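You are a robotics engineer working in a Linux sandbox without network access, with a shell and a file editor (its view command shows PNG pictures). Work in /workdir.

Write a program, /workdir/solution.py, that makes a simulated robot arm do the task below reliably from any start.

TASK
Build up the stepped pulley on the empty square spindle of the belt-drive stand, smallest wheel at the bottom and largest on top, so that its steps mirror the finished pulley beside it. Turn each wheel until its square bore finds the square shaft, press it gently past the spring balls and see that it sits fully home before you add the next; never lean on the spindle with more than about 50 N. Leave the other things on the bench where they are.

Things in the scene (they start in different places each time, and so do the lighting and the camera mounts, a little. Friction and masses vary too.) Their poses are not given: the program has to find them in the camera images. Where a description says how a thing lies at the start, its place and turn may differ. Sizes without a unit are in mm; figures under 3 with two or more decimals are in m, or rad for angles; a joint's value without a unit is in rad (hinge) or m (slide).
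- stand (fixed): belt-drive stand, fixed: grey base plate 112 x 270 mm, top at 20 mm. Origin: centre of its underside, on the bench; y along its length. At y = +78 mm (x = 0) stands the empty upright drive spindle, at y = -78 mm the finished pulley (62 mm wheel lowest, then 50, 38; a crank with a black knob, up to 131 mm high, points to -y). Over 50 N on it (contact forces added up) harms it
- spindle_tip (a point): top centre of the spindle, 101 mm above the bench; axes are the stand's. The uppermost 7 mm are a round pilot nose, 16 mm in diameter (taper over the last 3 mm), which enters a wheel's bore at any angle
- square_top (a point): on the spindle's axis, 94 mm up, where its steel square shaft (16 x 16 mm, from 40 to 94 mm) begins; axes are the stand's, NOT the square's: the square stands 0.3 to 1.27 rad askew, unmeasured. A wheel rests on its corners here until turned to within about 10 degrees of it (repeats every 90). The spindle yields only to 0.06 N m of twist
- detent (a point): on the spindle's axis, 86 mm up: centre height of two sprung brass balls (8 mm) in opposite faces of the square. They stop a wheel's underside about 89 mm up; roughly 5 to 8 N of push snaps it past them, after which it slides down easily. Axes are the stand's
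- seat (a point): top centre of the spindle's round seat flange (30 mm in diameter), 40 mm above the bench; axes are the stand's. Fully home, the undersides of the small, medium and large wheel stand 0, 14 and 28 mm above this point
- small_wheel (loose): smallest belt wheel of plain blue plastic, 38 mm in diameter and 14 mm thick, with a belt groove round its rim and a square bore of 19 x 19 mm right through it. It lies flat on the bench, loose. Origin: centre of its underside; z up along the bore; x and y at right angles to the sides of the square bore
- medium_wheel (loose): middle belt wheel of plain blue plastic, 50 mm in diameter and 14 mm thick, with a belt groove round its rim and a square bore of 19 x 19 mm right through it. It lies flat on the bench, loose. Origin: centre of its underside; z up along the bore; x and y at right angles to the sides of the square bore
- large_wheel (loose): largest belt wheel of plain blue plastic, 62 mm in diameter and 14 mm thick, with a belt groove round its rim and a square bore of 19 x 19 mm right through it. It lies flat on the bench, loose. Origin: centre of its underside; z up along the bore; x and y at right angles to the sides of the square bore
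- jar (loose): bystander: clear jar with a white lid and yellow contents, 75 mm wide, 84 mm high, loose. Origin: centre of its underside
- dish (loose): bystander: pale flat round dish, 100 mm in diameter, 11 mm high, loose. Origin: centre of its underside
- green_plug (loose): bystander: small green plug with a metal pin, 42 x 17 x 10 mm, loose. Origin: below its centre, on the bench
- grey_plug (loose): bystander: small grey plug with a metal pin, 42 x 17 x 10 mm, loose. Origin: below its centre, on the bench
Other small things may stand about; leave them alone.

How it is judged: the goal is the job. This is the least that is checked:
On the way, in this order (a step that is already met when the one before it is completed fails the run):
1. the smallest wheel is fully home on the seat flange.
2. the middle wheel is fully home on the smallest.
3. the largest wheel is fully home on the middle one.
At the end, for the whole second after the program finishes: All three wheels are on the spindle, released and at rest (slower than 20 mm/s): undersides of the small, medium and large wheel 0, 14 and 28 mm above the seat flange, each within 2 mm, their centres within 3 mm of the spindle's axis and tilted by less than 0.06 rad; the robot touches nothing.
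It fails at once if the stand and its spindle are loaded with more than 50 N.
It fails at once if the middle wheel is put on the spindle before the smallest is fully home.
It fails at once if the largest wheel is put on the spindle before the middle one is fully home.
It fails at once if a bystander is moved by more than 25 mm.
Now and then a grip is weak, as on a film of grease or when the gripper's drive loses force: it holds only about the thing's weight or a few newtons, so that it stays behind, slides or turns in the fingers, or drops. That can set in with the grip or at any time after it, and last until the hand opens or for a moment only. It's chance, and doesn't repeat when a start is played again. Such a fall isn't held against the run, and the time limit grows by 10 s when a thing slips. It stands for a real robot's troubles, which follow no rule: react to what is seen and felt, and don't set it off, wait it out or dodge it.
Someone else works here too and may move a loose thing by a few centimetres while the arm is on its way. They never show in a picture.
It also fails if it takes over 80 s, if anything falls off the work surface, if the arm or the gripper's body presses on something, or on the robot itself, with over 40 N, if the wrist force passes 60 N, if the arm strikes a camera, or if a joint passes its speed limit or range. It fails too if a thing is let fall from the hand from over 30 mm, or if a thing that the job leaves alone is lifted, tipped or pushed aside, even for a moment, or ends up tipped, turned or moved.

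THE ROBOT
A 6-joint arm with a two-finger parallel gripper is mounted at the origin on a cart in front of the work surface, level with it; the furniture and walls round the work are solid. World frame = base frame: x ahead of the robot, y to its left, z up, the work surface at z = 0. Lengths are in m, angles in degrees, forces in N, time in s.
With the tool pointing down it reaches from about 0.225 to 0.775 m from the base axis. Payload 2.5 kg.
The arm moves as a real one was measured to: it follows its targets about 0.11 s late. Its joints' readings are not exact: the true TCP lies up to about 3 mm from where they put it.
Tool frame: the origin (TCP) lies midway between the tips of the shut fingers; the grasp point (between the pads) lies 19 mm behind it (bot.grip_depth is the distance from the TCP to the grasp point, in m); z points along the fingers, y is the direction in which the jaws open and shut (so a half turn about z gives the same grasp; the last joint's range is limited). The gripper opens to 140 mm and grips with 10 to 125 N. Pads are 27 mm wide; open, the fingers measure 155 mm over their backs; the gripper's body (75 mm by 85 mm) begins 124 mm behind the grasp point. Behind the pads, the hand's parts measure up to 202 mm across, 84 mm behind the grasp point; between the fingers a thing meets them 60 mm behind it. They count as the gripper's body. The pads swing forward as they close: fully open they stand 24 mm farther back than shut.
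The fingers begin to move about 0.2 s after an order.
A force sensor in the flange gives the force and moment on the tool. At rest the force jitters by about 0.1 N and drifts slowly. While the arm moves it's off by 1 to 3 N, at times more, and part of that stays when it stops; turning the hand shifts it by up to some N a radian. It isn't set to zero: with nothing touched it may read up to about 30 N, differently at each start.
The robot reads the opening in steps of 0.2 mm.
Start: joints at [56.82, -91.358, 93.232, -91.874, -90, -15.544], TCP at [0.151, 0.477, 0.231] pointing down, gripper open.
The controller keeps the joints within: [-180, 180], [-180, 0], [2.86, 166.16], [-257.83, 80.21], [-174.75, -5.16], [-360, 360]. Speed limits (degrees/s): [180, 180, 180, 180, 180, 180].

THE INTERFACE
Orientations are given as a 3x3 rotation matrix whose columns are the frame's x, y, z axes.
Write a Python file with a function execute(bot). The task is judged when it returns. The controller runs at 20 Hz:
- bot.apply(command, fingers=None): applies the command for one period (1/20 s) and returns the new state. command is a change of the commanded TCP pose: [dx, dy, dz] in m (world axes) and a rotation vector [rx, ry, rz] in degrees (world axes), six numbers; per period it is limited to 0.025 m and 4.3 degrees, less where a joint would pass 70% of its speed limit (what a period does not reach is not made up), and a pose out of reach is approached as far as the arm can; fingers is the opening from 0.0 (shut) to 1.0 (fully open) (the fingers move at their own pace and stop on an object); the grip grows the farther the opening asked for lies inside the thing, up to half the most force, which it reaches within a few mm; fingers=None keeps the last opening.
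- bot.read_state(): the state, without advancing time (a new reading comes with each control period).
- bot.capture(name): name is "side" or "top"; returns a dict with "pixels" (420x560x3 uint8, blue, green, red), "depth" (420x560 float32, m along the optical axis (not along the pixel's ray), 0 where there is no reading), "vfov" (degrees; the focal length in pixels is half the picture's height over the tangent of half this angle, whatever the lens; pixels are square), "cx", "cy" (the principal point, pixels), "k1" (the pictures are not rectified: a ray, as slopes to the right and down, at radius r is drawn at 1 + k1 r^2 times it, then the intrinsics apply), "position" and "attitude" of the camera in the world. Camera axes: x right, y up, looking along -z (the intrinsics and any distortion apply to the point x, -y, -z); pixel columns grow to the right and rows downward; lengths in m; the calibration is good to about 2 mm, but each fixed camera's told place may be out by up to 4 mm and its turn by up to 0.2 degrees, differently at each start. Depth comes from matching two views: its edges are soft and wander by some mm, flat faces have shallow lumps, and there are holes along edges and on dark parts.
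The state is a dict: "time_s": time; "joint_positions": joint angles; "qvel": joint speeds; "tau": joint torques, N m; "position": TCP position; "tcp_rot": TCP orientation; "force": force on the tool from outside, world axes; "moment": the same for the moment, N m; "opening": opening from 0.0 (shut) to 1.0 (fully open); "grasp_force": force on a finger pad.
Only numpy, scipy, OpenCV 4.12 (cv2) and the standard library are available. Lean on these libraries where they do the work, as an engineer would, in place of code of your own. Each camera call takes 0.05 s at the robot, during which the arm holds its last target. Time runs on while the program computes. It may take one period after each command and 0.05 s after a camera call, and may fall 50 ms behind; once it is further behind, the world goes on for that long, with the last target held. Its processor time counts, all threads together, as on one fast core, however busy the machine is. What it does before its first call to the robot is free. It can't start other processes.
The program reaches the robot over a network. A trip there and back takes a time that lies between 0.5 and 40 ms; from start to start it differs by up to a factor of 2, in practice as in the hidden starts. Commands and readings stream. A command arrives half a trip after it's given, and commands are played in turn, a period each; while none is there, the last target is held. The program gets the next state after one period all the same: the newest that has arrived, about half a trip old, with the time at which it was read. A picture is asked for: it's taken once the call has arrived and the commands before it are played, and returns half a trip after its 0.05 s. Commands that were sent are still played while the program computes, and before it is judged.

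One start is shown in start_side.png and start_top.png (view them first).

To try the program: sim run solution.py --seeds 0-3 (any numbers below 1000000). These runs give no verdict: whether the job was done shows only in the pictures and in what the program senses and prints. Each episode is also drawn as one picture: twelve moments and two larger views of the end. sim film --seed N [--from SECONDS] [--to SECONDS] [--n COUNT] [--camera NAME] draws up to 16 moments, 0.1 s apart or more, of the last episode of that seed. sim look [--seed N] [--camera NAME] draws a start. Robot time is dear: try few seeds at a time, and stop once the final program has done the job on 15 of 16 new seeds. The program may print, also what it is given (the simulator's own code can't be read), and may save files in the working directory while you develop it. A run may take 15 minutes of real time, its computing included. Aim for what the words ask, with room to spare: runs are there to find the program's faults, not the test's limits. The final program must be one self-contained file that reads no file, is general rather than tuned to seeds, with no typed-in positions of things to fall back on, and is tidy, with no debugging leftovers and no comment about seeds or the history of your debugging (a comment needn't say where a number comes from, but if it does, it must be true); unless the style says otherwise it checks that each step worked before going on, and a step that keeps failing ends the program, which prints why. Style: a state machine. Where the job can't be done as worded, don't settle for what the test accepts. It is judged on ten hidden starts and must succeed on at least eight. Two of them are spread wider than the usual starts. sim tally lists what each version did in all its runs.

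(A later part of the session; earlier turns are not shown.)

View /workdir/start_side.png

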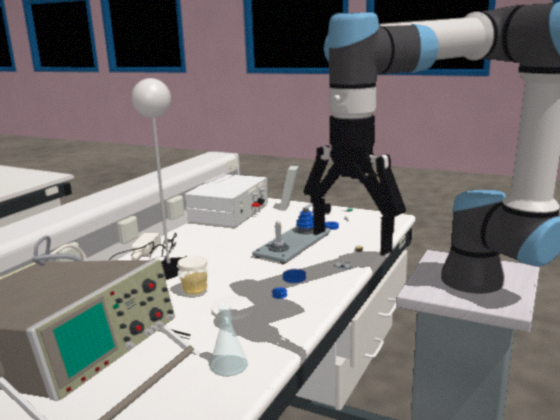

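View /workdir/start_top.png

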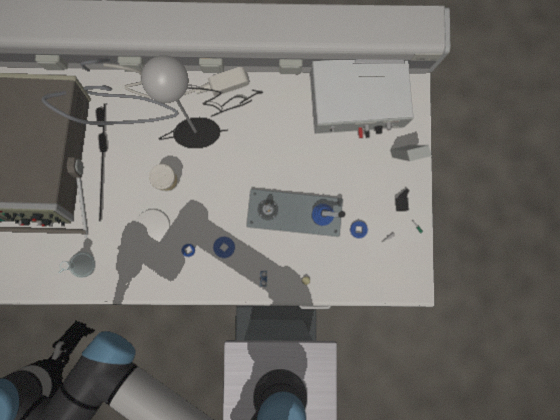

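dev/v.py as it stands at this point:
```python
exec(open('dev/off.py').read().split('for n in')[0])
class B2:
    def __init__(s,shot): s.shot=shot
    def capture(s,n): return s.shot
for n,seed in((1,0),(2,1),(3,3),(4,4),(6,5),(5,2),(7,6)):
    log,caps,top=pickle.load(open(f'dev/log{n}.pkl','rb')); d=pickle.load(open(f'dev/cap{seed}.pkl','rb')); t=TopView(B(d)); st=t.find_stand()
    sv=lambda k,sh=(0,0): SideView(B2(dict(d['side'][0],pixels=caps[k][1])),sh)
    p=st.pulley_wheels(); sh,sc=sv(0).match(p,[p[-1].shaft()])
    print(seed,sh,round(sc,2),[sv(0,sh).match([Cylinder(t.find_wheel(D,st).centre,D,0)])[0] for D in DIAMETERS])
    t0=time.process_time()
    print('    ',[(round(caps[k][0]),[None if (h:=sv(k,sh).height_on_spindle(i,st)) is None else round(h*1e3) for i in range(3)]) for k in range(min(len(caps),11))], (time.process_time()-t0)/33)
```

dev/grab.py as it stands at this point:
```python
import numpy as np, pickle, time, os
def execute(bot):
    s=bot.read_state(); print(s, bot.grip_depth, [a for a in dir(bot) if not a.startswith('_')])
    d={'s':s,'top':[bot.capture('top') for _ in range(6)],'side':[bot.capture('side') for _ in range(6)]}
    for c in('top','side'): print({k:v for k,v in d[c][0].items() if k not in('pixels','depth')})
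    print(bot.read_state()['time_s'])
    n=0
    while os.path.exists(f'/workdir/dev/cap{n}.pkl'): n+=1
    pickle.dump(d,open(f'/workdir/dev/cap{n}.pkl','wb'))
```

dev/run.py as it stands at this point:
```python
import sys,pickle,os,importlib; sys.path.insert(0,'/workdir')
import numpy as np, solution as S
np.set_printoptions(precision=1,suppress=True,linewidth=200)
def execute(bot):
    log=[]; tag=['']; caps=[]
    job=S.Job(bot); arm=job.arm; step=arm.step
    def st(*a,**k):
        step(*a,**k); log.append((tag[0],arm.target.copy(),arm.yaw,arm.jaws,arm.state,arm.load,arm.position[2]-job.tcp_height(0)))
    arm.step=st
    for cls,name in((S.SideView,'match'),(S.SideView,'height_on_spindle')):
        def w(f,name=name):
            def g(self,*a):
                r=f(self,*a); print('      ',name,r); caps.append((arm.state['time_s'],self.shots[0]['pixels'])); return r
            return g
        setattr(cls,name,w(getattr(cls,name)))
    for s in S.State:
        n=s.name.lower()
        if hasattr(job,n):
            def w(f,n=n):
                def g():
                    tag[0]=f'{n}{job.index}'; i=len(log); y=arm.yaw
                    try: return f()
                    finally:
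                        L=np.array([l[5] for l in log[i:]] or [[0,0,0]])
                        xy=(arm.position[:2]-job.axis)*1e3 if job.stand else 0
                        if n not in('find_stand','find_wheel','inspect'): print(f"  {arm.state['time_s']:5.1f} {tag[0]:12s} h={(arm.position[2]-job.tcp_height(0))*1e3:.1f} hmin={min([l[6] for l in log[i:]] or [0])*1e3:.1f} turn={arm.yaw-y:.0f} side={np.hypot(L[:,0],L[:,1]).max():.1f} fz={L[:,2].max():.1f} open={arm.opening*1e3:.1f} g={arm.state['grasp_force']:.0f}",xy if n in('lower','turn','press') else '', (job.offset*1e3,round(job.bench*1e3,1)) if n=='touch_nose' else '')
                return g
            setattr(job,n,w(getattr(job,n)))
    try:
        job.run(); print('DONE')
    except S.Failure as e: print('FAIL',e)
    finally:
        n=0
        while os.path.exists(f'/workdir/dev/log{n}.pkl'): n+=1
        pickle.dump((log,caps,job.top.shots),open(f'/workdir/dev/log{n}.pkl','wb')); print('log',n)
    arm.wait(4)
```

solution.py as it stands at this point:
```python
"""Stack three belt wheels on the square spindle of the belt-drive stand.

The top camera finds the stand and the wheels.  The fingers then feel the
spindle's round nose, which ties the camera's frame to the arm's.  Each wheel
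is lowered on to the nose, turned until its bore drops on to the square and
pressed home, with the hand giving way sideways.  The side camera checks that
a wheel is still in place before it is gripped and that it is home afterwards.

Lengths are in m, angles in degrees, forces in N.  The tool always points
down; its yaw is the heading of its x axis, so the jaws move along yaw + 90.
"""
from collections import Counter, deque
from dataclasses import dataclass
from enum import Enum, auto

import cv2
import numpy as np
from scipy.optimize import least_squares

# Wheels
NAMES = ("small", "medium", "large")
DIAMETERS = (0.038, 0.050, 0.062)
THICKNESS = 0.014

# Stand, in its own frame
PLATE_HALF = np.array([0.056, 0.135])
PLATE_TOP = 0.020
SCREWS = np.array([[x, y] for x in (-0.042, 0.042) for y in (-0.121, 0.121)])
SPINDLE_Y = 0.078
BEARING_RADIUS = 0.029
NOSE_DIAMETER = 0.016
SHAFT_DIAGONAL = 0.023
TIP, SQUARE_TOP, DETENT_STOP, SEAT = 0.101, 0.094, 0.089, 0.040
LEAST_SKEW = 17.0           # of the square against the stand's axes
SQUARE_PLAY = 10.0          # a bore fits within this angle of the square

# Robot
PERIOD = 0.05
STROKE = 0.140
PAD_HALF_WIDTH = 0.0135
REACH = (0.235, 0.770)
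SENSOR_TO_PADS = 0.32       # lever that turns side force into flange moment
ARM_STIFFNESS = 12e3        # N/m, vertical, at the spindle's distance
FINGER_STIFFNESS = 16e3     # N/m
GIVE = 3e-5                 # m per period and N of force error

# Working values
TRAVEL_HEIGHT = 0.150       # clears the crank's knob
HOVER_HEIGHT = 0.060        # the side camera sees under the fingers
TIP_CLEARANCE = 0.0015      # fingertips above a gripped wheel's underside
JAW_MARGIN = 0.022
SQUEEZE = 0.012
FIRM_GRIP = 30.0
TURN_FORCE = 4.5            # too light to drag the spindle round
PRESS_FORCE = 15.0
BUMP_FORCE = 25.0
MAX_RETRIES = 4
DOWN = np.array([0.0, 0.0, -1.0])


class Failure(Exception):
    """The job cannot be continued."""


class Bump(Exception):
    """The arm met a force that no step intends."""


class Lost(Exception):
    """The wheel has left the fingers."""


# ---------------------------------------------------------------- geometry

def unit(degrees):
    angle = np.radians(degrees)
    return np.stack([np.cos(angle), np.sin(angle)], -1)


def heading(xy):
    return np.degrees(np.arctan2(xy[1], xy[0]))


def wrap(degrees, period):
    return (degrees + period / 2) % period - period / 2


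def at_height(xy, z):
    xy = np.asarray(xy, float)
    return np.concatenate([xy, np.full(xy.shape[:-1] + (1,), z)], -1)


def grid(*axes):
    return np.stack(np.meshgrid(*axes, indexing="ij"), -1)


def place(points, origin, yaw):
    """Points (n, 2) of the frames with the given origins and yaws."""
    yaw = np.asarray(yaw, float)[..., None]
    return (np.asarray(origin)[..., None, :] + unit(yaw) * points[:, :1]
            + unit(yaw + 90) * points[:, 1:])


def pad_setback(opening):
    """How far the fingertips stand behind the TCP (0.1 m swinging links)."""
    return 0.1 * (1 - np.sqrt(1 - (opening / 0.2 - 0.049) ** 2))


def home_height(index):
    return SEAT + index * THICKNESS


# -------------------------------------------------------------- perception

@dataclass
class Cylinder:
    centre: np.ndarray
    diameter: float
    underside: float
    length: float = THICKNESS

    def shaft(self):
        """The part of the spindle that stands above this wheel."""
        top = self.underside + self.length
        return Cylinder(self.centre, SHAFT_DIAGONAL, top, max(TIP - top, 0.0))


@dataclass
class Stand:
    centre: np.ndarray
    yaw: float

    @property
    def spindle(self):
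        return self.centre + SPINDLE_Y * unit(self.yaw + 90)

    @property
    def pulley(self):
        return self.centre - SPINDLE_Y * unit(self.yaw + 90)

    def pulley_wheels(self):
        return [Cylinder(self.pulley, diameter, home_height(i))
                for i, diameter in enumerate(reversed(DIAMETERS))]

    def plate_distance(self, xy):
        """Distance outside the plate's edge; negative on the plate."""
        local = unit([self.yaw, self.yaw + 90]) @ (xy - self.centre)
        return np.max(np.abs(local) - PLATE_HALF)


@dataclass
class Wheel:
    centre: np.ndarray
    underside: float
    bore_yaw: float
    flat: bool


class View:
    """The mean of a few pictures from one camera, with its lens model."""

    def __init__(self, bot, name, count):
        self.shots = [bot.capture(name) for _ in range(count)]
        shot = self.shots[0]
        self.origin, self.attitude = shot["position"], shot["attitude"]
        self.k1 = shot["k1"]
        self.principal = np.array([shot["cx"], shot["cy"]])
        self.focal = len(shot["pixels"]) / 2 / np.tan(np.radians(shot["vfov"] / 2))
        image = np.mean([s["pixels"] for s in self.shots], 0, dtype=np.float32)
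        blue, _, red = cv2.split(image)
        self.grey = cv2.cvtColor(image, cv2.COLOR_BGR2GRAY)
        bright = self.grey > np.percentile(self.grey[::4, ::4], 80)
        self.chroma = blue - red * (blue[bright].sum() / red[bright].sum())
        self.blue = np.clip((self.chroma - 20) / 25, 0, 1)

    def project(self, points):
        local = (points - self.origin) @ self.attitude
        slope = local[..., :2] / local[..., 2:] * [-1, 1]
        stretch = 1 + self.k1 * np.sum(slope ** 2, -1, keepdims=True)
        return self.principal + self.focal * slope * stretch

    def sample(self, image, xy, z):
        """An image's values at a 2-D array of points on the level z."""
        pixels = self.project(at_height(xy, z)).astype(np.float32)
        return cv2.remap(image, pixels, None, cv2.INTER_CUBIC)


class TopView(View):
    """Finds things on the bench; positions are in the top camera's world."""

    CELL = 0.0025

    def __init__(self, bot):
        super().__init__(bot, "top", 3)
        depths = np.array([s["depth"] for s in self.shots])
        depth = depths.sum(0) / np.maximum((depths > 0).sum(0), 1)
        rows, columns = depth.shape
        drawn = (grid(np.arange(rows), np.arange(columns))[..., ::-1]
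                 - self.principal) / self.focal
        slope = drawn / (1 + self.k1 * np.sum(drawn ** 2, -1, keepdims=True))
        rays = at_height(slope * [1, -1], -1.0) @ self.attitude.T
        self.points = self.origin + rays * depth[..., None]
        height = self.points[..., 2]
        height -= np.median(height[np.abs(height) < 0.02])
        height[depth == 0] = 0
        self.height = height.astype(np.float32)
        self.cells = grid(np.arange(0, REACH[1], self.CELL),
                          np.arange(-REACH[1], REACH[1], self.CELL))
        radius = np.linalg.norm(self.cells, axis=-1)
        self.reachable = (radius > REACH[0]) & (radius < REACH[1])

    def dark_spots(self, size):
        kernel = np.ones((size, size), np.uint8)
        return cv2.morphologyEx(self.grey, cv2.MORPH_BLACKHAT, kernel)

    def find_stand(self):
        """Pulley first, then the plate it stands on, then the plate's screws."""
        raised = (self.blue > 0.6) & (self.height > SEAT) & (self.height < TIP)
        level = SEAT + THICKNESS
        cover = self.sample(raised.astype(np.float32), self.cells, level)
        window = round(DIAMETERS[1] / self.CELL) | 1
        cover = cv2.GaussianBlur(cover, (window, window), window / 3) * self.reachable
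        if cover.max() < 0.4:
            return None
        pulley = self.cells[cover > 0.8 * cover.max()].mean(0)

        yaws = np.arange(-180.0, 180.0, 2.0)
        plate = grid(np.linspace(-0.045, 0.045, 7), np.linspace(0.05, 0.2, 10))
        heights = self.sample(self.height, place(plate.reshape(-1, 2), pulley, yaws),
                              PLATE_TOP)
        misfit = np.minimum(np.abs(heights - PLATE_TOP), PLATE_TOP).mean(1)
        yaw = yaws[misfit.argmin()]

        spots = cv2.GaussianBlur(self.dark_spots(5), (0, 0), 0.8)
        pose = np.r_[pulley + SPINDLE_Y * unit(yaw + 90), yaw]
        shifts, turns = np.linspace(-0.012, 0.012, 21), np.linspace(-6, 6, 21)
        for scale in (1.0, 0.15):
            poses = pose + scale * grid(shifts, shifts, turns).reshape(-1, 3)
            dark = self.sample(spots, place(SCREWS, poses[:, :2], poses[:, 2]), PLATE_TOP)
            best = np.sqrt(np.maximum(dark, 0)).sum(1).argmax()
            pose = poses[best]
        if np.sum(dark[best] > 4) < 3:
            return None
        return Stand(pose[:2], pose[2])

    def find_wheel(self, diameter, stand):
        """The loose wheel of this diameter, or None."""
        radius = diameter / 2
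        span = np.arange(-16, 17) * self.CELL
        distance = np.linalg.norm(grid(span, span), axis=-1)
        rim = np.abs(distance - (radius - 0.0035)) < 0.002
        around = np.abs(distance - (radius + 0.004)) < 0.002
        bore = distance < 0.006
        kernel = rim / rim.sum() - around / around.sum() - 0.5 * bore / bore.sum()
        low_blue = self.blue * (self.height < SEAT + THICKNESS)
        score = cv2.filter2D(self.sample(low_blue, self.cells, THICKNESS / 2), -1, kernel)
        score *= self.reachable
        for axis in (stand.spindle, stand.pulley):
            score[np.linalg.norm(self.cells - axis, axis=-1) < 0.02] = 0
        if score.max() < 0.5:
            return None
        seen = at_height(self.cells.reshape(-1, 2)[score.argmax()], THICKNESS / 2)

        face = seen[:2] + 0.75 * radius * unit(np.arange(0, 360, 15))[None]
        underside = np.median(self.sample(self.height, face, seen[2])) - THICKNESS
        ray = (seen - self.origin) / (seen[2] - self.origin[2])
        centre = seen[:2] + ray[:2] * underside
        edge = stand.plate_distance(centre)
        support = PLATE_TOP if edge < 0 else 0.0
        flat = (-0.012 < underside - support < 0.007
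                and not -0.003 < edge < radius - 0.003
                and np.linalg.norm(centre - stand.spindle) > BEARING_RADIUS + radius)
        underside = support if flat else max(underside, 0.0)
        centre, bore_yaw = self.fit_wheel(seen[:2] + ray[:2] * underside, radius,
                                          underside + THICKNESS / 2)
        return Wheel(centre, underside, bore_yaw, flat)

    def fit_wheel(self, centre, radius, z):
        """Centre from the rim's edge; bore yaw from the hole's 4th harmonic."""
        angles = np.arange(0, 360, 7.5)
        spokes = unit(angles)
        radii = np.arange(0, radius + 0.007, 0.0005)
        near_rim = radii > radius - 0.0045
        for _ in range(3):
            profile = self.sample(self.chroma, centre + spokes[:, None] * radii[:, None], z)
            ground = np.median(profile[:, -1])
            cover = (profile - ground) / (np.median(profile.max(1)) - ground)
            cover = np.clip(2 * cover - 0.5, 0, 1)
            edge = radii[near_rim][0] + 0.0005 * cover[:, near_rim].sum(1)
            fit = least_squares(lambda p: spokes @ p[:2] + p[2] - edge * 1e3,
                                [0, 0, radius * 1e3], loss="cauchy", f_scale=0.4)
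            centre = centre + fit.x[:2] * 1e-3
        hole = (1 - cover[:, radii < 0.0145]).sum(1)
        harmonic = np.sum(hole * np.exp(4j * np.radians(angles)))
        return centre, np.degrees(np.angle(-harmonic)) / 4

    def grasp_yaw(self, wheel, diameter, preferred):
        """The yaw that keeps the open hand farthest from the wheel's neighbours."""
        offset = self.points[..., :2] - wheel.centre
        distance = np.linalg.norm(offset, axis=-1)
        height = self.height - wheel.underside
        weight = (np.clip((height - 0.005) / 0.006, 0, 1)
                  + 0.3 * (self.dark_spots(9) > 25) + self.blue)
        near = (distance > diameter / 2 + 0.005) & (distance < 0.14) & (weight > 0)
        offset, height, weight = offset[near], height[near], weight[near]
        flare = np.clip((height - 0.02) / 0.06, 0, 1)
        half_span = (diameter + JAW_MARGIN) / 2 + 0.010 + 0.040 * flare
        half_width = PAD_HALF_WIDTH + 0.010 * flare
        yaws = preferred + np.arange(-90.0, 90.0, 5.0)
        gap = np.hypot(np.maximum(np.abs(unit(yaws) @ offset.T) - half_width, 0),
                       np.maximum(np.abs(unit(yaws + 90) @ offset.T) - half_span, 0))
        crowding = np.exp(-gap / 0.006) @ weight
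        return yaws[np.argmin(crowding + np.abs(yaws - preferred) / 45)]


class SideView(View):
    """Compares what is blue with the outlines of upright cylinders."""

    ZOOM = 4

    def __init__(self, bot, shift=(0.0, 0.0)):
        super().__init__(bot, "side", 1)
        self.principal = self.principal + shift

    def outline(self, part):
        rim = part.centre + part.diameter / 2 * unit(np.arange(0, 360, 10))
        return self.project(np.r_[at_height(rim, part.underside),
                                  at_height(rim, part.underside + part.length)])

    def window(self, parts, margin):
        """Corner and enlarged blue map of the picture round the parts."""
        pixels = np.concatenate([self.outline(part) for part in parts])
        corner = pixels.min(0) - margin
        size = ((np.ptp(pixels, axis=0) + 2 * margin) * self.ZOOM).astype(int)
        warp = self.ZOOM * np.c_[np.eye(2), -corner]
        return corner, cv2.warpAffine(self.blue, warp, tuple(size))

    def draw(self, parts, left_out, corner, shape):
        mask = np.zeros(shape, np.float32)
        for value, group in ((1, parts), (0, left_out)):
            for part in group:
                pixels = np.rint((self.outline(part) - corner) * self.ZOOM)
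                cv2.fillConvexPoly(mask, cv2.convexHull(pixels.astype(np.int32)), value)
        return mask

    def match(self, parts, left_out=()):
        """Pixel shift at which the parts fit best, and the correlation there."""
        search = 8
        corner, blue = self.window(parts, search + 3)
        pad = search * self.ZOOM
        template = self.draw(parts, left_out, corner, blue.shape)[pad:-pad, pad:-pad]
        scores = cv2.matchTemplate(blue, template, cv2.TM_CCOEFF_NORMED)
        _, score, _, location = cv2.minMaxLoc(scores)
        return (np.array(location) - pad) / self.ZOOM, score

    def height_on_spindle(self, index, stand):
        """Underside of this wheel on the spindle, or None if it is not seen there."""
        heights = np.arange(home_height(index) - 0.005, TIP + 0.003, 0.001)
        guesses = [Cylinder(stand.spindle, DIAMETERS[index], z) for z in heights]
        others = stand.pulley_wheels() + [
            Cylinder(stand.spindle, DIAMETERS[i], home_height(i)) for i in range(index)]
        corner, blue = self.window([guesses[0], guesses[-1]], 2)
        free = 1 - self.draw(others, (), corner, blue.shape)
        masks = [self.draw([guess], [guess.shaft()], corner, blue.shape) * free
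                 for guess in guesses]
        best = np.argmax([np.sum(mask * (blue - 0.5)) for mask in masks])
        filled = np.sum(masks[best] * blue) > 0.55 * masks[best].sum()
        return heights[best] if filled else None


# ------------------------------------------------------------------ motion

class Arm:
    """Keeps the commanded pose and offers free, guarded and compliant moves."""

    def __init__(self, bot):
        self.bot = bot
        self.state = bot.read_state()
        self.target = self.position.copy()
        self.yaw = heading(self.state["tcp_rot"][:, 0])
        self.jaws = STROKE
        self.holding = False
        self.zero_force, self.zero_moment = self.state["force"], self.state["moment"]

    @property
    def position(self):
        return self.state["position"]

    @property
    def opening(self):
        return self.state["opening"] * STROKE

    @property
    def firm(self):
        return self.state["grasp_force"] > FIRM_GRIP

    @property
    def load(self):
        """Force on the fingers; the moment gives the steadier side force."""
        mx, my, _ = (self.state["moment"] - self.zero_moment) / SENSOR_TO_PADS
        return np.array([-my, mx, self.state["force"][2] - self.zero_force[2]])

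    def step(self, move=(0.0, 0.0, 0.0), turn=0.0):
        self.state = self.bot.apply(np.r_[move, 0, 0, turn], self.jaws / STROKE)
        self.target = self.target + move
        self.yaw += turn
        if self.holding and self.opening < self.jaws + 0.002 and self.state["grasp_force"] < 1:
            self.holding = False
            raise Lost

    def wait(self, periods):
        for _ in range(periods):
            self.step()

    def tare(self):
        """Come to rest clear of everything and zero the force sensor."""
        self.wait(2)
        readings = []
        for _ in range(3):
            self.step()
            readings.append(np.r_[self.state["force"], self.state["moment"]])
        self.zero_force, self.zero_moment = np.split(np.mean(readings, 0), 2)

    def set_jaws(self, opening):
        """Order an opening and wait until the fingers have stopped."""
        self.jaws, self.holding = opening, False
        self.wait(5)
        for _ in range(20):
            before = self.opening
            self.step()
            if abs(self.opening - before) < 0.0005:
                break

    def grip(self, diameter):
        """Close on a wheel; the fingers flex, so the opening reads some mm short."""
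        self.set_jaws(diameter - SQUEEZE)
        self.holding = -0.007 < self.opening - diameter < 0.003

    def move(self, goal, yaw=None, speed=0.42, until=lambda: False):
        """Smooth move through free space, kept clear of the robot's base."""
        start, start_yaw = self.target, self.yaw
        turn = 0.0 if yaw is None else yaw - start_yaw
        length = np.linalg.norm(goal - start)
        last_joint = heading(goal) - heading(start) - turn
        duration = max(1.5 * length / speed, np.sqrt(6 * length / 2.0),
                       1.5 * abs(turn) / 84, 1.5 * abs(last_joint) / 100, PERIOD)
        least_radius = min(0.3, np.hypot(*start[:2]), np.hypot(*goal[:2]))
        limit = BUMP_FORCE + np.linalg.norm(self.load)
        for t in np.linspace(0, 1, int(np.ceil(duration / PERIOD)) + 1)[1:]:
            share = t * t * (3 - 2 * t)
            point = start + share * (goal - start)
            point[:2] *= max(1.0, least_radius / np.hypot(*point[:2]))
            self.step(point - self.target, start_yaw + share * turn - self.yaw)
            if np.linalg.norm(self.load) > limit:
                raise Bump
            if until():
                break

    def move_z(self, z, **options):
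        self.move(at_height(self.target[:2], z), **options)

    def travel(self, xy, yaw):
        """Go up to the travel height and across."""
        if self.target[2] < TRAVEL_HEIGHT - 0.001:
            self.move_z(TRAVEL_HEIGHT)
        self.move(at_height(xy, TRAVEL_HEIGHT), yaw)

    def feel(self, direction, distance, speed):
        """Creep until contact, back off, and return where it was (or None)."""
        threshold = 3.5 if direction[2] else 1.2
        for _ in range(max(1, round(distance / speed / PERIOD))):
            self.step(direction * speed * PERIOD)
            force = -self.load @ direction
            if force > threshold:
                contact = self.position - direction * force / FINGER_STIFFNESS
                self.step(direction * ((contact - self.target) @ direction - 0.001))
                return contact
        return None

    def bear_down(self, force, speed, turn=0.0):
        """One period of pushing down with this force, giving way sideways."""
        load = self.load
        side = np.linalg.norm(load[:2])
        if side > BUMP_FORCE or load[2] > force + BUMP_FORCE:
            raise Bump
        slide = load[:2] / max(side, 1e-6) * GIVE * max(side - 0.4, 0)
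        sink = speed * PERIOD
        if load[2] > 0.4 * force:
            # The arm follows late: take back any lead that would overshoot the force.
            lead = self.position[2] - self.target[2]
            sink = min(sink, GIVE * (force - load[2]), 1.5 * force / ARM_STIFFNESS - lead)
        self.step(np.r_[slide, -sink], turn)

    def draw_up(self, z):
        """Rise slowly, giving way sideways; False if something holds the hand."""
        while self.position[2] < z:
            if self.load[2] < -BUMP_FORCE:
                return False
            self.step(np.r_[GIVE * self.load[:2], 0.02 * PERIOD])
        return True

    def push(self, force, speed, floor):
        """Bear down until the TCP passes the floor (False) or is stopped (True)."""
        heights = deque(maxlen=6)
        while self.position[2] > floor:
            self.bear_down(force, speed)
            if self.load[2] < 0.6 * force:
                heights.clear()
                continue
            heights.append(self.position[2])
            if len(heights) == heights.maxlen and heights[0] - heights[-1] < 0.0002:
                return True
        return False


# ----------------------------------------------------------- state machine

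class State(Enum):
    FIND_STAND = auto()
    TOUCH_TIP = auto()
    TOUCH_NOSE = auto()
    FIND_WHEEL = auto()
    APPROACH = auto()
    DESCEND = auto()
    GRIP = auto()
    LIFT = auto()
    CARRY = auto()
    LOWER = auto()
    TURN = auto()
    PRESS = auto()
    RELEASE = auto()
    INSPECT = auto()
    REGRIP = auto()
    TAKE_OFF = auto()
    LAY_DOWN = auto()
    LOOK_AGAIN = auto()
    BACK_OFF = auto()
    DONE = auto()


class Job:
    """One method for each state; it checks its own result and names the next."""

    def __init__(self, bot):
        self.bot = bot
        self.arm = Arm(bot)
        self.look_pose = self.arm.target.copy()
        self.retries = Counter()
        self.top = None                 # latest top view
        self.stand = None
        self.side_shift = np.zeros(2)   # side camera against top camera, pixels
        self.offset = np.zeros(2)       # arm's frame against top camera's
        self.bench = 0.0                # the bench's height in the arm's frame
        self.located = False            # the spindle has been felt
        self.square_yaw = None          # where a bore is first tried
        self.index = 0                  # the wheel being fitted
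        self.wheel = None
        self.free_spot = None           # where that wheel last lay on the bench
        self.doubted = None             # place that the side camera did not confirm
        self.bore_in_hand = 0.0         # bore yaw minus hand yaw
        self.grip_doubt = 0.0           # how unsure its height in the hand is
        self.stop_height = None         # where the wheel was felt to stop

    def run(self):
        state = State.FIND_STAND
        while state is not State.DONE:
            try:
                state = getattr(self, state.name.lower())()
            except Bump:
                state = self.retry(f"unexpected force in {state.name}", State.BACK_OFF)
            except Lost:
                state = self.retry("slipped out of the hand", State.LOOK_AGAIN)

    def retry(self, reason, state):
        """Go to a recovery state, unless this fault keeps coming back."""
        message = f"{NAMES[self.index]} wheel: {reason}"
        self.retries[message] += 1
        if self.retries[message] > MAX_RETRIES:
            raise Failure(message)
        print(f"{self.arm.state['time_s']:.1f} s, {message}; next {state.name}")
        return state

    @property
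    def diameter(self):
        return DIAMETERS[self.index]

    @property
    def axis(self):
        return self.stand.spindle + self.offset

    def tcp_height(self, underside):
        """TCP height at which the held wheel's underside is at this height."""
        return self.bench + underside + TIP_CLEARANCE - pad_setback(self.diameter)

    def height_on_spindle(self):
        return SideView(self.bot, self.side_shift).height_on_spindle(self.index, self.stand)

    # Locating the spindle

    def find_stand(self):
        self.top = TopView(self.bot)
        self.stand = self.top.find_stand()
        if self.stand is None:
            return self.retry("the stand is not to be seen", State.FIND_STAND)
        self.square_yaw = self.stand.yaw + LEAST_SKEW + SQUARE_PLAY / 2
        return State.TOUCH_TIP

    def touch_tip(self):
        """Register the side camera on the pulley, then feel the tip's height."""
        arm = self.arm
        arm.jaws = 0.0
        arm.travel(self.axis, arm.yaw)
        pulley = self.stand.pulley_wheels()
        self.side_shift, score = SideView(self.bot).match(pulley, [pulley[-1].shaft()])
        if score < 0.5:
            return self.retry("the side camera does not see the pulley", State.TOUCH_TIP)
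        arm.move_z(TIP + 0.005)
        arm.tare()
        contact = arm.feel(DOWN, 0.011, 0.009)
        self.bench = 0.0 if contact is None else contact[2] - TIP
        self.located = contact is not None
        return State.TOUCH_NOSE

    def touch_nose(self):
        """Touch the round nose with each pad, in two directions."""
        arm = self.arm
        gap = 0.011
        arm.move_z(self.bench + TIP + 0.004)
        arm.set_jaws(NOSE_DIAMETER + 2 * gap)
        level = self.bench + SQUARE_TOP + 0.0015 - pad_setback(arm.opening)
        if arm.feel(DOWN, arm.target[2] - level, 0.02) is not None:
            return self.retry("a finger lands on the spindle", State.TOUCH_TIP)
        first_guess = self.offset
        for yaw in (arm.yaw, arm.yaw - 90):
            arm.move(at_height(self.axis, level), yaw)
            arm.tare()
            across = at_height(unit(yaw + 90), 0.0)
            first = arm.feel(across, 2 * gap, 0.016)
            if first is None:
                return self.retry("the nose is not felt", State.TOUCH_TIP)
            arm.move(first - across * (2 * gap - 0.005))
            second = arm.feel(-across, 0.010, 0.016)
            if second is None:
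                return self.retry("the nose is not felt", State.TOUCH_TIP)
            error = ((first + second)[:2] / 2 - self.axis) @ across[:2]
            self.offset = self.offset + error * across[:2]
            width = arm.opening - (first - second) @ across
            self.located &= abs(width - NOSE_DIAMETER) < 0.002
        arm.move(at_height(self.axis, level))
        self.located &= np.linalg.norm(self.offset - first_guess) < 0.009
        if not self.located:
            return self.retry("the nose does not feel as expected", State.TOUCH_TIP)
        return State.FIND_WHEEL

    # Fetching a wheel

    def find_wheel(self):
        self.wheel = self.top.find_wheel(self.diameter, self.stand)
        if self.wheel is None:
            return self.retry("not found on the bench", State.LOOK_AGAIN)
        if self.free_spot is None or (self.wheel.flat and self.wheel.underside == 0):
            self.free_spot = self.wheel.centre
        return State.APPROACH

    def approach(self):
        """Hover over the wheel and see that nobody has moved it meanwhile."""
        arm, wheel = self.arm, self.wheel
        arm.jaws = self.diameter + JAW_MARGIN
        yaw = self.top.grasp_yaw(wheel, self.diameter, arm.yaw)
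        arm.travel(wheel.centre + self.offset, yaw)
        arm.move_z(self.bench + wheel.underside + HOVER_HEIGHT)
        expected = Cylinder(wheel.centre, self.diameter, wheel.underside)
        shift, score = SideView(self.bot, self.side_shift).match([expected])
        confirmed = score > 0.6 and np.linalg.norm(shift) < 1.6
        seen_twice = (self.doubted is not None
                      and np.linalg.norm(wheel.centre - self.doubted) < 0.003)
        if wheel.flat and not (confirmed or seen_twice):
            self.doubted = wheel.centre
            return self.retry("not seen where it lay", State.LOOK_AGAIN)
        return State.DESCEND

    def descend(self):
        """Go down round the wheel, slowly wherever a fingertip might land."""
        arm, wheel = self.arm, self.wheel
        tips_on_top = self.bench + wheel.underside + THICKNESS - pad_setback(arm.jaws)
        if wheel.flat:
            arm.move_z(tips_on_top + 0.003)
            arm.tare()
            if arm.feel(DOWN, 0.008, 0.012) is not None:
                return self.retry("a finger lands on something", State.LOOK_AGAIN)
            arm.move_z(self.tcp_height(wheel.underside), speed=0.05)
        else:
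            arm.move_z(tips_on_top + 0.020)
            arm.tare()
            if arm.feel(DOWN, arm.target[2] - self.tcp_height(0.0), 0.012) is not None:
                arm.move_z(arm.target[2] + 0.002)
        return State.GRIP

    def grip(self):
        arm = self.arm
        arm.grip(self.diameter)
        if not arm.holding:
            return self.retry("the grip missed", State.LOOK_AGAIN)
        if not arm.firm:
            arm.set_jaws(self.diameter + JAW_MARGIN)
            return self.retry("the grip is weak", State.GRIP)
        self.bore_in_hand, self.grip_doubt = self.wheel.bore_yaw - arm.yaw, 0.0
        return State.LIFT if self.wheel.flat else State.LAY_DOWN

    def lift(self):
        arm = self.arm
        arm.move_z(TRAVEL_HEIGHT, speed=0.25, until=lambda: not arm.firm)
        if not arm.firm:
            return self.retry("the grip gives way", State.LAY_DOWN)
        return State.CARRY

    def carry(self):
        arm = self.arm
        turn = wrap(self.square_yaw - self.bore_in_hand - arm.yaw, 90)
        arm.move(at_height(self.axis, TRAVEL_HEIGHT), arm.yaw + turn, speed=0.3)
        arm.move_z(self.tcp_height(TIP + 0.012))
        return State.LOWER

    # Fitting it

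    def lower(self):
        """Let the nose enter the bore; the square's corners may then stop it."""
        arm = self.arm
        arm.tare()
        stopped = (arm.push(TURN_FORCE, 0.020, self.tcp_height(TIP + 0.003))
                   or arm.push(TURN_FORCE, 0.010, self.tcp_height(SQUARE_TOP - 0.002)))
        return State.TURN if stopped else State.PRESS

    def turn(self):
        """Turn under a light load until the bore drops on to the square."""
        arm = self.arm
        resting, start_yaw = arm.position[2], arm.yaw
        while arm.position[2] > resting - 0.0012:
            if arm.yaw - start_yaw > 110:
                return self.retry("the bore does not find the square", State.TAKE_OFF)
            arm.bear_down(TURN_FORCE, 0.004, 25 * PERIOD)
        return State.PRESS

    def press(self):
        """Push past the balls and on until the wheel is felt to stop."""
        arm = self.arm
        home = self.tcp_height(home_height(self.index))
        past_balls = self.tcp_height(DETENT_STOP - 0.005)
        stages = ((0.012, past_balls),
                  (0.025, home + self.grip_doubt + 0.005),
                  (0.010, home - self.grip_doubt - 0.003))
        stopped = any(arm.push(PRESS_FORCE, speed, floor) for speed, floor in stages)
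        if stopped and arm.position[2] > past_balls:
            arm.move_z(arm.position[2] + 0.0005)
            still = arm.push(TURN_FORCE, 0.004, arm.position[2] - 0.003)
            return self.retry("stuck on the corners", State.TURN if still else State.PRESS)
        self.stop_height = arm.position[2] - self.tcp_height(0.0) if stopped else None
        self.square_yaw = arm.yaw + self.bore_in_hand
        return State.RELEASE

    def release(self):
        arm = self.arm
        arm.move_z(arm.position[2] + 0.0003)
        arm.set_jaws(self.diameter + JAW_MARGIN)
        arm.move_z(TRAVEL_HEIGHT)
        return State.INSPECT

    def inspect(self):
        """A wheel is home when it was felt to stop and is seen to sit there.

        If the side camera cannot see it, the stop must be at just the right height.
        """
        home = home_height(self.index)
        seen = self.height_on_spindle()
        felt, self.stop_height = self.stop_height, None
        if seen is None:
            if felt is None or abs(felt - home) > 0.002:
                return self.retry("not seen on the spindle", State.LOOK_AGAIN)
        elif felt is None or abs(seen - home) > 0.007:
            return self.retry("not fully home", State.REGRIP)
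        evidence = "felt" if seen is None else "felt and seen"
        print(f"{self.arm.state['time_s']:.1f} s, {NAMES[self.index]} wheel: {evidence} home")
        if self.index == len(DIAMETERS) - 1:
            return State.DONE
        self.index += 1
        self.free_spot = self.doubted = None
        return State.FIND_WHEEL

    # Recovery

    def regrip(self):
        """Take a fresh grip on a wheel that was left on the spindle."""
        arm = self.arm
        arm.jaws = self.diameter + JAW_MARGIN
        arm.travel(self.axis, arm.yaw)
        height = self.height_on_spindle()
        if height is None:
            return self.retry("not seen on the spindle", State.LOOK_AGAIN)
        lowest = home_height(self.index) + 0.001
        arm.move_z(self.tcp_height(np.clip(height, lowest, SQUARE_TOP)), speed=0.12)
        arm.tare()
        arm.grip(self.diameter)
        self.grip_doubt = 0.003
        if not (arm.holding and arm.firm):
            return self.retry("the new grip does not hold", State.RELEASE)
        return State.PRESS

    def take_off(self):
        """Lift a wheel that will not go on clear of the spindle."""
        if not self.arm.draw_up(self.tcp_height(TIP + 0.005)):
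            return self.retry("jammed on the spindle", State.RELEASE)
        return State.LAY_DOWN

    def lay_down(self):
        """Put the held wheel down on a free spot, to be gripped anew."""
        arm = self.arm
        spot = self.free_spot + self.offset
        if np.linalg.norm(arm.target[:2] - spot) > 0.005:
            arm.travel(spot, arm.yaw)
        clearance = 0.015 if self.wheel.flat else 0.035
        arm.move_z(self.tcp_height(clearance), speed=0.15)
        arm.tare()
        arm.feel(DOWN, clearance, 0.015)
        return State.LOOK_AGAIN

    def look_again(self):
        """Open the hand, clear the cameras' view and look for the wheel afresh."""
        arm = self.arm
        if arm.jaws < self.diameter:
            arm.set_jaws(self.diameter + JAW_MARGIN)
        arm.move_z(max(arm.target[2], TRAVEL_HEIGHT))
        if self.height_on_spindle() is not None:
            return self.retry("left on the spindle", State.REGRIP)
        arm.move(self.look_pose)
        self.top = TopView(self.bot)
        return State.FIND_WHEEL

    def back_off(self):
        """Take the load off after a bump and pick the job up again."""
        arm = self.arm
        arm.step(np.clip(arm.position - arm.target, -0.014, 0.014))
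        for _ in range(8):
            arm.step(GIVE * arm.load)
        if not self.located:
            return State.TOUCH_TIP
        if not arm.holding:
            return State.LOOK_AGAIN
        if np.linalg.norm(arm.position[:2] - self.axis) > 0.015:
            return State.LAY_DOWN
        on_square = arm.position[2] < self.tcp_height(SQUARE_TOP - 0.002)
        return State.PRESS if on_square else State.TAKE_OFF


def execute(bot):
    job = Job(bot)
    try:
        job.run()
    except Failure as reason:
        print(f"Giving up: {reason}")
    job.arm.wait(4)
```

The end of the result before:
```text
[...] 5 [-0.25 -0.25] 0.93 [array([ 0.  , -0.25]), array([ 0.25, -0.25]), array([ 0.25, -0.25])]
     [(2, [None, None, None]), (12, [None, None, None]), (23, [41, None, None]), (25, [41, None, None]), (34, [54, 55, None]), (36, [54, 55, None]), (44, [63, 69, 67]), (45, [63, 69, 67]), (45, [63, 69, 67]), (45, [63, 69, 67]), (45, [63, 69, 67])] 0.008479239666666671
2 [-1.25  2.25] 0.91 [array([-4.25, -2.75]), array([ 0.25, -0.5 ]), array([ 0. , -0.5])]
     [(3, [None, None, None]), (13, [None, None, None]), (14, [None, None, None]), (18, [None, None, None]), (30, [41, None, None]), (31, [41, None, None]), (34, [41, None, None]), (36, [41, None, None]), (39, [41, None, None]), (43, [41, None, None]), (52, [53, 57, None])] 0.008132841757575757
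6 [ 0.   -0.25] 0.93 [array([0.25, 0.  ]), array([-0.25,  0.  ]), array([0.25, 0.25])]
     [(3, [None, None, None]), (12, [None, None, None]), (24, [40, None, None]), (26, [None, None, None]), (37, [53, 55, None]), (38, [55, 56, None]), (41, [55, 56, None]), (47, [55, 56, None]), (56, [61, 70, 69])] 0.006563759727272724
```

```bash
cd /workdir; python3 - <<'E'
s=open('solution.py').read()
def rep(a,b):
    global s
    assert s.count(a)==1,(s.count(a),a)
    s=s.replace(a,b)
rep('''                state = self.retry("slipped out of the hand", State.LOOK_AGAIN)
''','''                state = self.retry("slipped out of the hand",
                                   State.RELEASE if self.at_spindle else State.LOOK_AGAIN)
''')
rep('''    def tcp_height(self''','''    @property
    def at_spindle(self):
        return np.linalg.norm(self.arm.position[:2] - self.axis) < 0.015

    def tcp_height(self''')
rep("if np.linalg.norm(arm.position[:2] - self.axis) > 0.015:","if not self.at_spindle:")
rep('''        if self.height_on_spindle() is not None:
            return self.retry("left on the spindle", State.REGRIP)
        arm.move(self.look''','''        arm.move(self.look''')
rep('''        if self.wheel is None:
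''','''        if self.wheel is None:
            if self.height_on_spindle() is not None:
                return self.retry("left on the spindle", State.REGRIP)
''')
rep('''        if not (arm.holding and arm.firm):
            return self.retry("the new grip does not hold", State.RELEASE)
''','''        if not arm.holding:
            return self.retry("the new grip missed", State.LOOK_AGAIN)
        if not arm.firm:
            return self.retry("the new grip is weak", State.RELEASE)
''')
rep('''        return State.LIFT if self.wheel.flat else State.LAY_DOWN
''','''        if not self.wheel.flat:
            return self.retry("does not lie flat", State.LAY_DOWN)
        return State.LIFT
''')
open('solution.py','w').write(s)
E
cat > dev/v.py <<'E'
src=open('solution.py').read().replace("        if score.max() < 0.5:","        k=np.unravel_index(score.argmax(),score.shape); s2=score*(np.linalg.norm(self.cells-self.cells[k],axis=-1)>.035); print('   sc %.2f next %.2f'%(score.max(),s2.max()),end='')\n        if score.max() < 0.5:").replace("        flat = (","        print(' und %.1f'%(underside*1e3),end=' |')\n        flat = (").replace("        if np.sum(dark[best] > 4)","        print(dark[best].round(),round(cover.max(),2),end='')\n        if np.sum(dark[best] > 4)")
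exec(src); import pickle
class B:
    def __init__(s,d): s.d=d; s.i=0
    def capture(s,n): s.i+=1; return s.d[n][s.i%6]
for n in range(12):
    t=TopView(B(pickle.load(open(f'dev/cap{n}.pkl','rb')))); st=t.find_stand()
    for D in DIAMETERS: t.find_wheel(D,st)
    print()
im=cv2.imread('start_top.png'); d=pickle.load(open(f'dev/cap0.pkl','rb'))
v=View(B({'top':[dict(d['top'][0],pixels=im)]*6}),'top',1); print(v.chroma[247,214:234].round(), v.chroma[250,180:197].round(),v.dark_spots(5)[186:196,250:258].max(),v.dark_spots(5)[218:226,247:256].max())
E
python3 dev/v.py
```

```text
[37. 38. 35. 41.] 0.76   sc 1.04 next 0.29 und -7.8 |   sc 1.03 next 0.39 und -3.1 |   sc 1.04 next 0.28 und -2.2 |
[21. 25. 22. 20.] 0.74   sc 1.04 next 0.30 und -2.6 |   sc 1.01 next 0.40 und -6.2 |   sc 1.02 next 0.28 und -1.4 |
[36. 38. 35. 32.] 0.78   sc 1.09 next 0.25 und -8.3 |   sc 1.04 next 0.37 und -3.9 |   sc 1.06 next 0.29 und -0.7 |
[39. 38. 35. 36.] 0.77   sc 1.02 next 0.33 und -6.2 |   sc 1.03 next 0.41 und -4.7 |   sc 1.02 next 0.29 und -4.5 |
[43. 47. 45. 48.] 0.78   sc 1.05 next 0.28 und -7.5 |   sc 1.04 next 0.37 und -4.2 |   sc 1.03 next 0.30 und -3.0 |
[35. 35. 31. 33.] 0.76   sc 1.07 next 0.28 und -9.8 |   sc 1.03 next 0.36 und -4.0 |   sc 1.04 next 0.33 und -4.3 |
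[32. 31. 32. 36.] 0.72   sc 1.08 next 0.27 und -6.3 |   sc 1.00 next 0.38 und -7.0 |   sc 1.02 next 0.32 und -0.3 |
[32. 41. 36. 34.] 0.77   sc 1.04 next 0.28 und -4.7 |   sc 1.05 next 0.38 und -2.7 |   sc 1.04 next 0.33 und -5.4 |
[31. 22. 25. 17.] 0.78   sc 1.03 next 0.31 und -8.6 |   sc 1.03 next 0.35 und -2.8 |   sc 1.04 next 0.28 und -0.9 |
[37. 36. 32. 33.] 0.78   sc 1.03 next 0.30 und -7.2 |   sc 1.01 next 0.36 und -3.4 |   sc 1.06 next 0.31 und -0.1 |
[18. 27. 32. 31.] 0.78   sc 1.04 next 0.31 und -6.8 |   sc 1.05 next 0.31 und -5.1 |   sc 1.04 next 0.30 und -1.7 |
[34. 43. 34. 42.] 0.74   sc 1.07 next 0.29 und -6.9 |   sc 1.03 next 0.37 und -2.3 |   sc 1.03 next 0.29 und -2.7 |
Traceback (most recent call last):
  File "/workdir/dev/v.py", line 11, in <module>
    v=View(B({'top':[dict(d['top'][0],pixels=im)]*6}),'top',1); print(v.chroma[247,214:234].round(), v.chroma[250,180:197].round(),v.dark_spots(5)[186:196,250:258].max(),v.dark_spots(5)[218:226,247:256].max())
                                                                                                                                   ^^^^^^^^^^^^
AttributeError: 'View' object has no attribute 'dark_spots'
```

```bash
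cd /workdir; sed -i 's/if score.max() < 0.5:/if score.max() < 0.6:/; s/flat = (-0.012 < underside/flat = (-0.015 < underside/' solution.py
python3 - <<'E'
import cv2,numpy as np
im=cv2.imread('start_top.png').astype(int); c=im[...,0]-im[...,2]; print(c[247,212:236],c[250,180:197])
s=open('dev/run.py').read()
s=s.replace("def execute(bot):","def execute(bot,inject=None):").replace("    for s in S.State:","    if inject: inject(job)\n    for s in S.State:")
s=s.replace("print('      ',name,r);","print('      ',name,r) if name!='match' or np.linalg.norm(r[0])>1.2 or r[1]<.75 else 0;")
s=s.replace("('find_stand','find_wheel','inspect')","('find_stand','find_wheel','inspect','approach','release','lift','carry','descend')")
open('dev/run.py','w').write(s)
E
cat > dev/injA.py <<'E'
import sys; sys.path.insert(0,'/workdir/dev')
import run; from run import S,np
def inject(job):
    f=job.descend; todo={0:.003,1:.0075,2:-.0045}
    def g():
        e=todo.pop(job.index,0); job.arm.move(job.arm.target+np.r_[e*S.unit(job.arm.yaw),0]); return f()
    job.descend=g
def execute(bot): run.execute(bot,inject)
E
cat > dev/injB.py <<'E'
import sys; sys.path.insert(0,'/workdir/dev')
import run; from run import S,np
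def inject(job):
    f=job.carry; todo={1:(-.060,0.0),2:(-.012,0.0)}
    def g():
        if job.index not in todo: return f()
        p=S.place(np.array([todo.pop(job.index)]),job.stand.centre,job.stand.yaw)[0]+job.offset
        a=job.arm; a.travel(p,a.yaw+S.wrap(job.stand.yaw+90-a.yaw,180)); a.move_z(job.tcp_height(.024)); return S.State.LOOK_AGAIN
    job.carry=g
def execute(bot): run.execute(bot,inject)
E
cat > dev/injC.py <<'E'
import sys; sys.path.insert(0,'/workdir/dev')
import run; from run import S,np
def inject(job):
    f=job.lower; todo={0,2}
    def g():
        if job.index in todo: todo.remove(job.index); job.arm.jaws=job.diameter-.0004
        return f()
    job.lower=g
def execute(bot): run.execute(bot,inject)
E
for p in "injA 7" "injB 8" "injC 9"; do set -- $p; sim run dev/$1.py --seeds $2 | sed 's/np.float64//; s/array//'; done
```

```text
[ 1 20 38 36 37 34 39 28 10 -5 -7 -6 -7 -6 -5  1 17 34 36 39 35 37 26  3] [ -6  16  35  43  21   5  -5  -9 -11 -12  -9   9  56  78  43   1  -8]
seed 7: ran (59.64 s)
  peaks (forces smoothed over 0.04 s; joint_speed as a share of its limit): {'wrist_N': 17.56, 'joint_speed': 0.49}
  printed:
        4.0 touch_tip0   h=100.1 hmin=102.0 turn=0 side=3.6 fz=8.7 open=0.0 g=4  
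       10.9 touch_nose0  h=94.0 hmin=93.9 turn=-90 side=9.7 fz=5.0 open=38.0 g=0  (([-1. , -0.7]), (2.0))
       15.1 grip0        h=0.4 hmin=0.0 turn=0 side=2.1 fz=8.0 open=33.7 g=61  
       20.3 lower0       h=94.7 hmin=94.4 turn=0 side=2.5 fz=9.4 open=33.7 g=62 [ 0.5 -1.2] 
       21.4 turn0        h=93.4 hmin=93.4 turn=29 side=6.0 fz=4.8 open=33.7 g=62 [ 1.8 -1.4] 
       24.6 press0       h=40.6 hmin=40.6 turn=0 side=6.6 fz=18.0 open=33.7 g=63 [ 3.1 -1.2] 
           height_on_spindle 0.04000000000000001
    25.7 s, small wheel: felt and seen home
       29.7 grip1        h=0.5 hmin=-0.0 turn=0 side=2.0 fz=7.7 open=45.8 g=62  
       34.2 lower1       h=100.9 hmin=100.9 turn=0 side=2.4 fz=5.1 open=45.8 g=62 [0.6 0. ] 
       36.0 turn1        h=99.7 hmin=99.7 turn=44 side=2.9 fz=3.9 open=45.8 g=62 [2.  1.3] 
    37.6 s, medium wheel: stuck on the corners; next TURN
       37.6 press1       h=94.8 hmin=94.2 turn=0 side=7.8 fz=17.1 open=45.8 g=63 [3.2 3.1] 
       39.2 turn1        h=93.4 hmin=93.4 turn=40 side=5.6 fz=5.0 open=45.8 g=62 [2.5 5.7] 
       41.9 press1       h=54.7 hmin=54.6 turn=0 side=6.3 fz=16.9 open=45.8 g=63 [1.4 6.4] 
           height_on_spindle 0.054000000000000006
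    42.9 s, medium wheel: felt and seen home
       46.4 grip2        h=0.6 hmin=-0.0 turn=0 side=3.2 fz=11.1 open=57.9 g=62  
       50.0 lower2       h=100.3 hmin=100.2 turn=0 side=3.5 fz=5.2 open=57.9 g=63 [-0.3 -0.5] 
       51.3 turn2        h=99.0 hmin=99.0 turn=32 side=2.5 fz=3.5 open=57.9 g=63 [-1.4 -1.5] 
    52.7 s, large wheel: stuck on the corners; next TURN
       52.7 press2       h=95.0 hmin=94.5 turn=0 side=4.4 fz=16.4 open=57.9 g=63 [-1.2 -2.4] 
       55.1 turn2        h=93.7 hmin=93.7 turn=60 side=6.0 fz=4.5 open=57.9 g=63 [ 1.8 -2.5] 
       57.1 press2       h=68.8 hmin=68.8 turn=0 side=6.2 fz=17.6 open=57.9 g=64 [ 3.7 -2.4] 
           height_on_spindle 0.066
    58.1 s, large wheel: felt and seen home
    DONE
    log 8
seed 7 drawn, picture: /workdir/pics/film_22_7.png
1 run
seed 8: ran (74.39 s)
  peaks (forces smoothed over 0.04 s; joint_speed as a share of its limit): {'wrist_N': 15.71, 'joint_speed': 0.58}; upsets: ['small_wheel was moved 16 mm at 3.4 s']
  printed:
           match (([ 0.5, -2.2]), 0.9130945801734924)
        3.7 touch_tip0   h=100.1 hmin=102.0 turn=0 side=3.5 fz=8.6 open=-0.0 g=4  
       10.5 touch_nose0  h=94.0 hmin=93.9 turn=-90 side=7.3 fz=2.0 open=38.0 g=0  (([1.7, 1. ]), (1.9))
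           match (([-4.2,  1.2]), 0.8366877436637878)
    12.3 s, small wheel: not seen where it lay; next LOOK_AGAIN
       14.9 look_again0  h=227.8 hmin=60.7 turn=0 side=0.6 fz=0.8 open=59.9 g=0  
       19.7 grip0        h=0.4 hmin=-0.0 turn=0 side=1.5 fz=7.8 open=33.7 g=62  
       23.6 lower0       h=94.7 hmin=94.5 turn=0 side=1.8 fz=8.0 open=33.7 g=62 [ 0.2 -0. ] 
       25.3 turn0        h=93.5 hmin=93.5 turn=42 side=0.3 fz=5.2 open=33.7 g=61 [-0.1 -0. ] 
       28.4 press0       h=40.5 hmin=40.5 turn=0 side=3.5 fz=15.6 open=33.7 g=63 [ 0.5 -0.5] 
           height_on_spindle 0.04000000000000001
    29.5 s, small wheel: felt and seen home
       32.7 grip1        h=0.5 hmin=0.0 turn=0 side=1.6 fz=7.4 open=45.8 g=62  
       39.0 look_again1  h=229.1 hmin=24.0 turn=0 side=1.0 fz=1.8 open=72.0 g=0  
       44.0 grip1        h=0.5 hmin=0.0 turn=0 side=1.2 fz=7.7 open=45.8 g=62  
       48.0 lower1       h=91.6 hmin=91.6 turn=0 side=0.4 fz=1.4 open=45.8 g=62 [-0. -0.] 
       50.4 press1       h=54.5 hmin=54.5 turn=0 side=3.3 fz=16.4 open=45.8 g=64 [ 0.8 -0.1] 
           height_on_spindle 0.052000000000000005
    51.4 s, medium wheel: felt and seen home
       55.0 grip2        h=0.6 hmin=-0.0 turn=0 side=2.2 fz=8.7 open=57.9 g=63  
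       61.3 look_again2  h=230.6 hmin=24.0 turn=0 side=0.8 fz=1.5 open=84.0 g=0  
       66.3 grip2        h=20.6 hmin=20.0 turn=0 side=0.6 fz=7.0 open=57.9 g=64  
       70.0 lower2       h=91.6 hmin=91.6 turn=0 side=0.3 fz=0.6 open=57.9 g=63 [-0. -0.] 
       71.8 press2       h=68.5 hmin=68.5 turn=0 side=3.4 fz=16.2 open=57.9 g=65 [ 0.8 -0.1] 
           height_on_spindle 0.064
    72.8 s, large wheel: felt and seen home
    DONE
    log 9
seed 8 drawn, picture: /workdir/pics/film_23_8.png
1 run
seed 9: ran (59.43 s)
  peaks (forces smoothed over 0.04 s; joint_speed as a share of its limit): {'wrist_N': 19.06, 'joint_speed': 0.45}; upsets: ['small_wheel was moved 22 mm at 1.7 s']
  printed:
           match (([-0.8,  3. ]), 0.9231376647949219)
        3.7 touch_tip0   h=99.7 hmin=101.8 turn=0 side=6.1 fz=14.4 open=0.0 g=7  
       10.6 touch_nose0  h=94.0 hmin=93.9 turn=-90 side=10.2 fz=5.5 open=38.0 g=0  (([-4. , -1.5]), (2.0))
           match (([8. , 0.2]), 0.8382189869880676)
    12.3 s, small wheel: not seen where it lay; next LOOK_AGAIN
       14.7 look_again0  h=227.4 hmin=60.7 turn=0 side=0.6 fz=1.3 open=59.9 g=0  
       19.1 grip0        h=0.4 hmin=0.0 turn=0 side=1.7 fz=7.1 open=33.7 g=62  
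       23.0 lower0       h=94.1 hmin=93.9 turn=0 side=2.4 fz=8.5 open=37.7 g=3 [ 0.2 -0. ] 
       24.1 turn0        h=92.7 hmin=92.7 turn=29 side=0.6 fz=4.4 open=37.7 g=3 [-0.1  0. ] 
       27.9 press0       h=36.8 hmin=36.8 turn=0 side=2.3 fz=10.3 open=37.7 g=4 [0.3 0.3] 
           height_on_spindle 0.04000000000000001
    29.0 s, small wheel: not fully home; next REGRIP
           height_on_spindle 0.04000000000000001
       31.2 regrip0      h=41.4 hmin=41.0 turn=0 side=0.9 fz=5.4 open=33.5 g=61  
       31.6 press0       h=41.2 hmin=41.2 turn=0 side=5.1 fz=19.6 open=33.5 g=62 [ 0.5 -0.1] 
           height_on_spindle 0.04000000000000001
    32.7 s, small wheel: felt and seen home
       36.0 grip1        h=0.5 hmin=0.0 turn=0 side=3.5 fz=11.0 open=45.8 g=61  
       40.1 lower1       h=91.6 hmin=91.6 turn=0 side=0.2 fz=1.0 open=45.8 g=62 [-0.  0.] 
       42.5 press1       h=54.6 hmin=54.5 turn=0 side=5.3 fz=19.3 open=45.8 g=64 [ 0.5 -0. ] 
           height_on_spindle 0.05500000000000001
    43.5 s, medium wheel: felt and seen home
       46.9 grip2        h=0.6 hmin=-0.0 turn=0 side=4.3 fz=11.6 open=57.9 g=62  
       51.2 lower2       h=91.6 hmin=91.6 turn=0 side=0.2 fz=0.8 open=61.6 g=3 [-0.  0.] 
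       53.5 press2       h=64.8 hmin=64.8 turn=0 side=2.4 fz=8.6 open=61.6 g=4 [0.3 0. ] 
           height_on_spindle 0.068
    54.6 s, large wheel: not fully home; next REGRIP
           height_on_spindle 0.068
       56.5 regrip2      h=69.6 hmin=69.0 turn=0 side=1.2 fz=6.9 open=57.9 g=62  
       56.9 press2       h=69.4 hmin=69.4 turn=0 side=4.3 fz=16.1 open=57.9 g=63 [0.4 0. ] 
           height_on_spindle 0.068
    57.9 s, large wheel: felt and seen home
    DONE
    log 10
seed 9 drawn, picture: /workdir/pics/film_24_9.png
1 run
```

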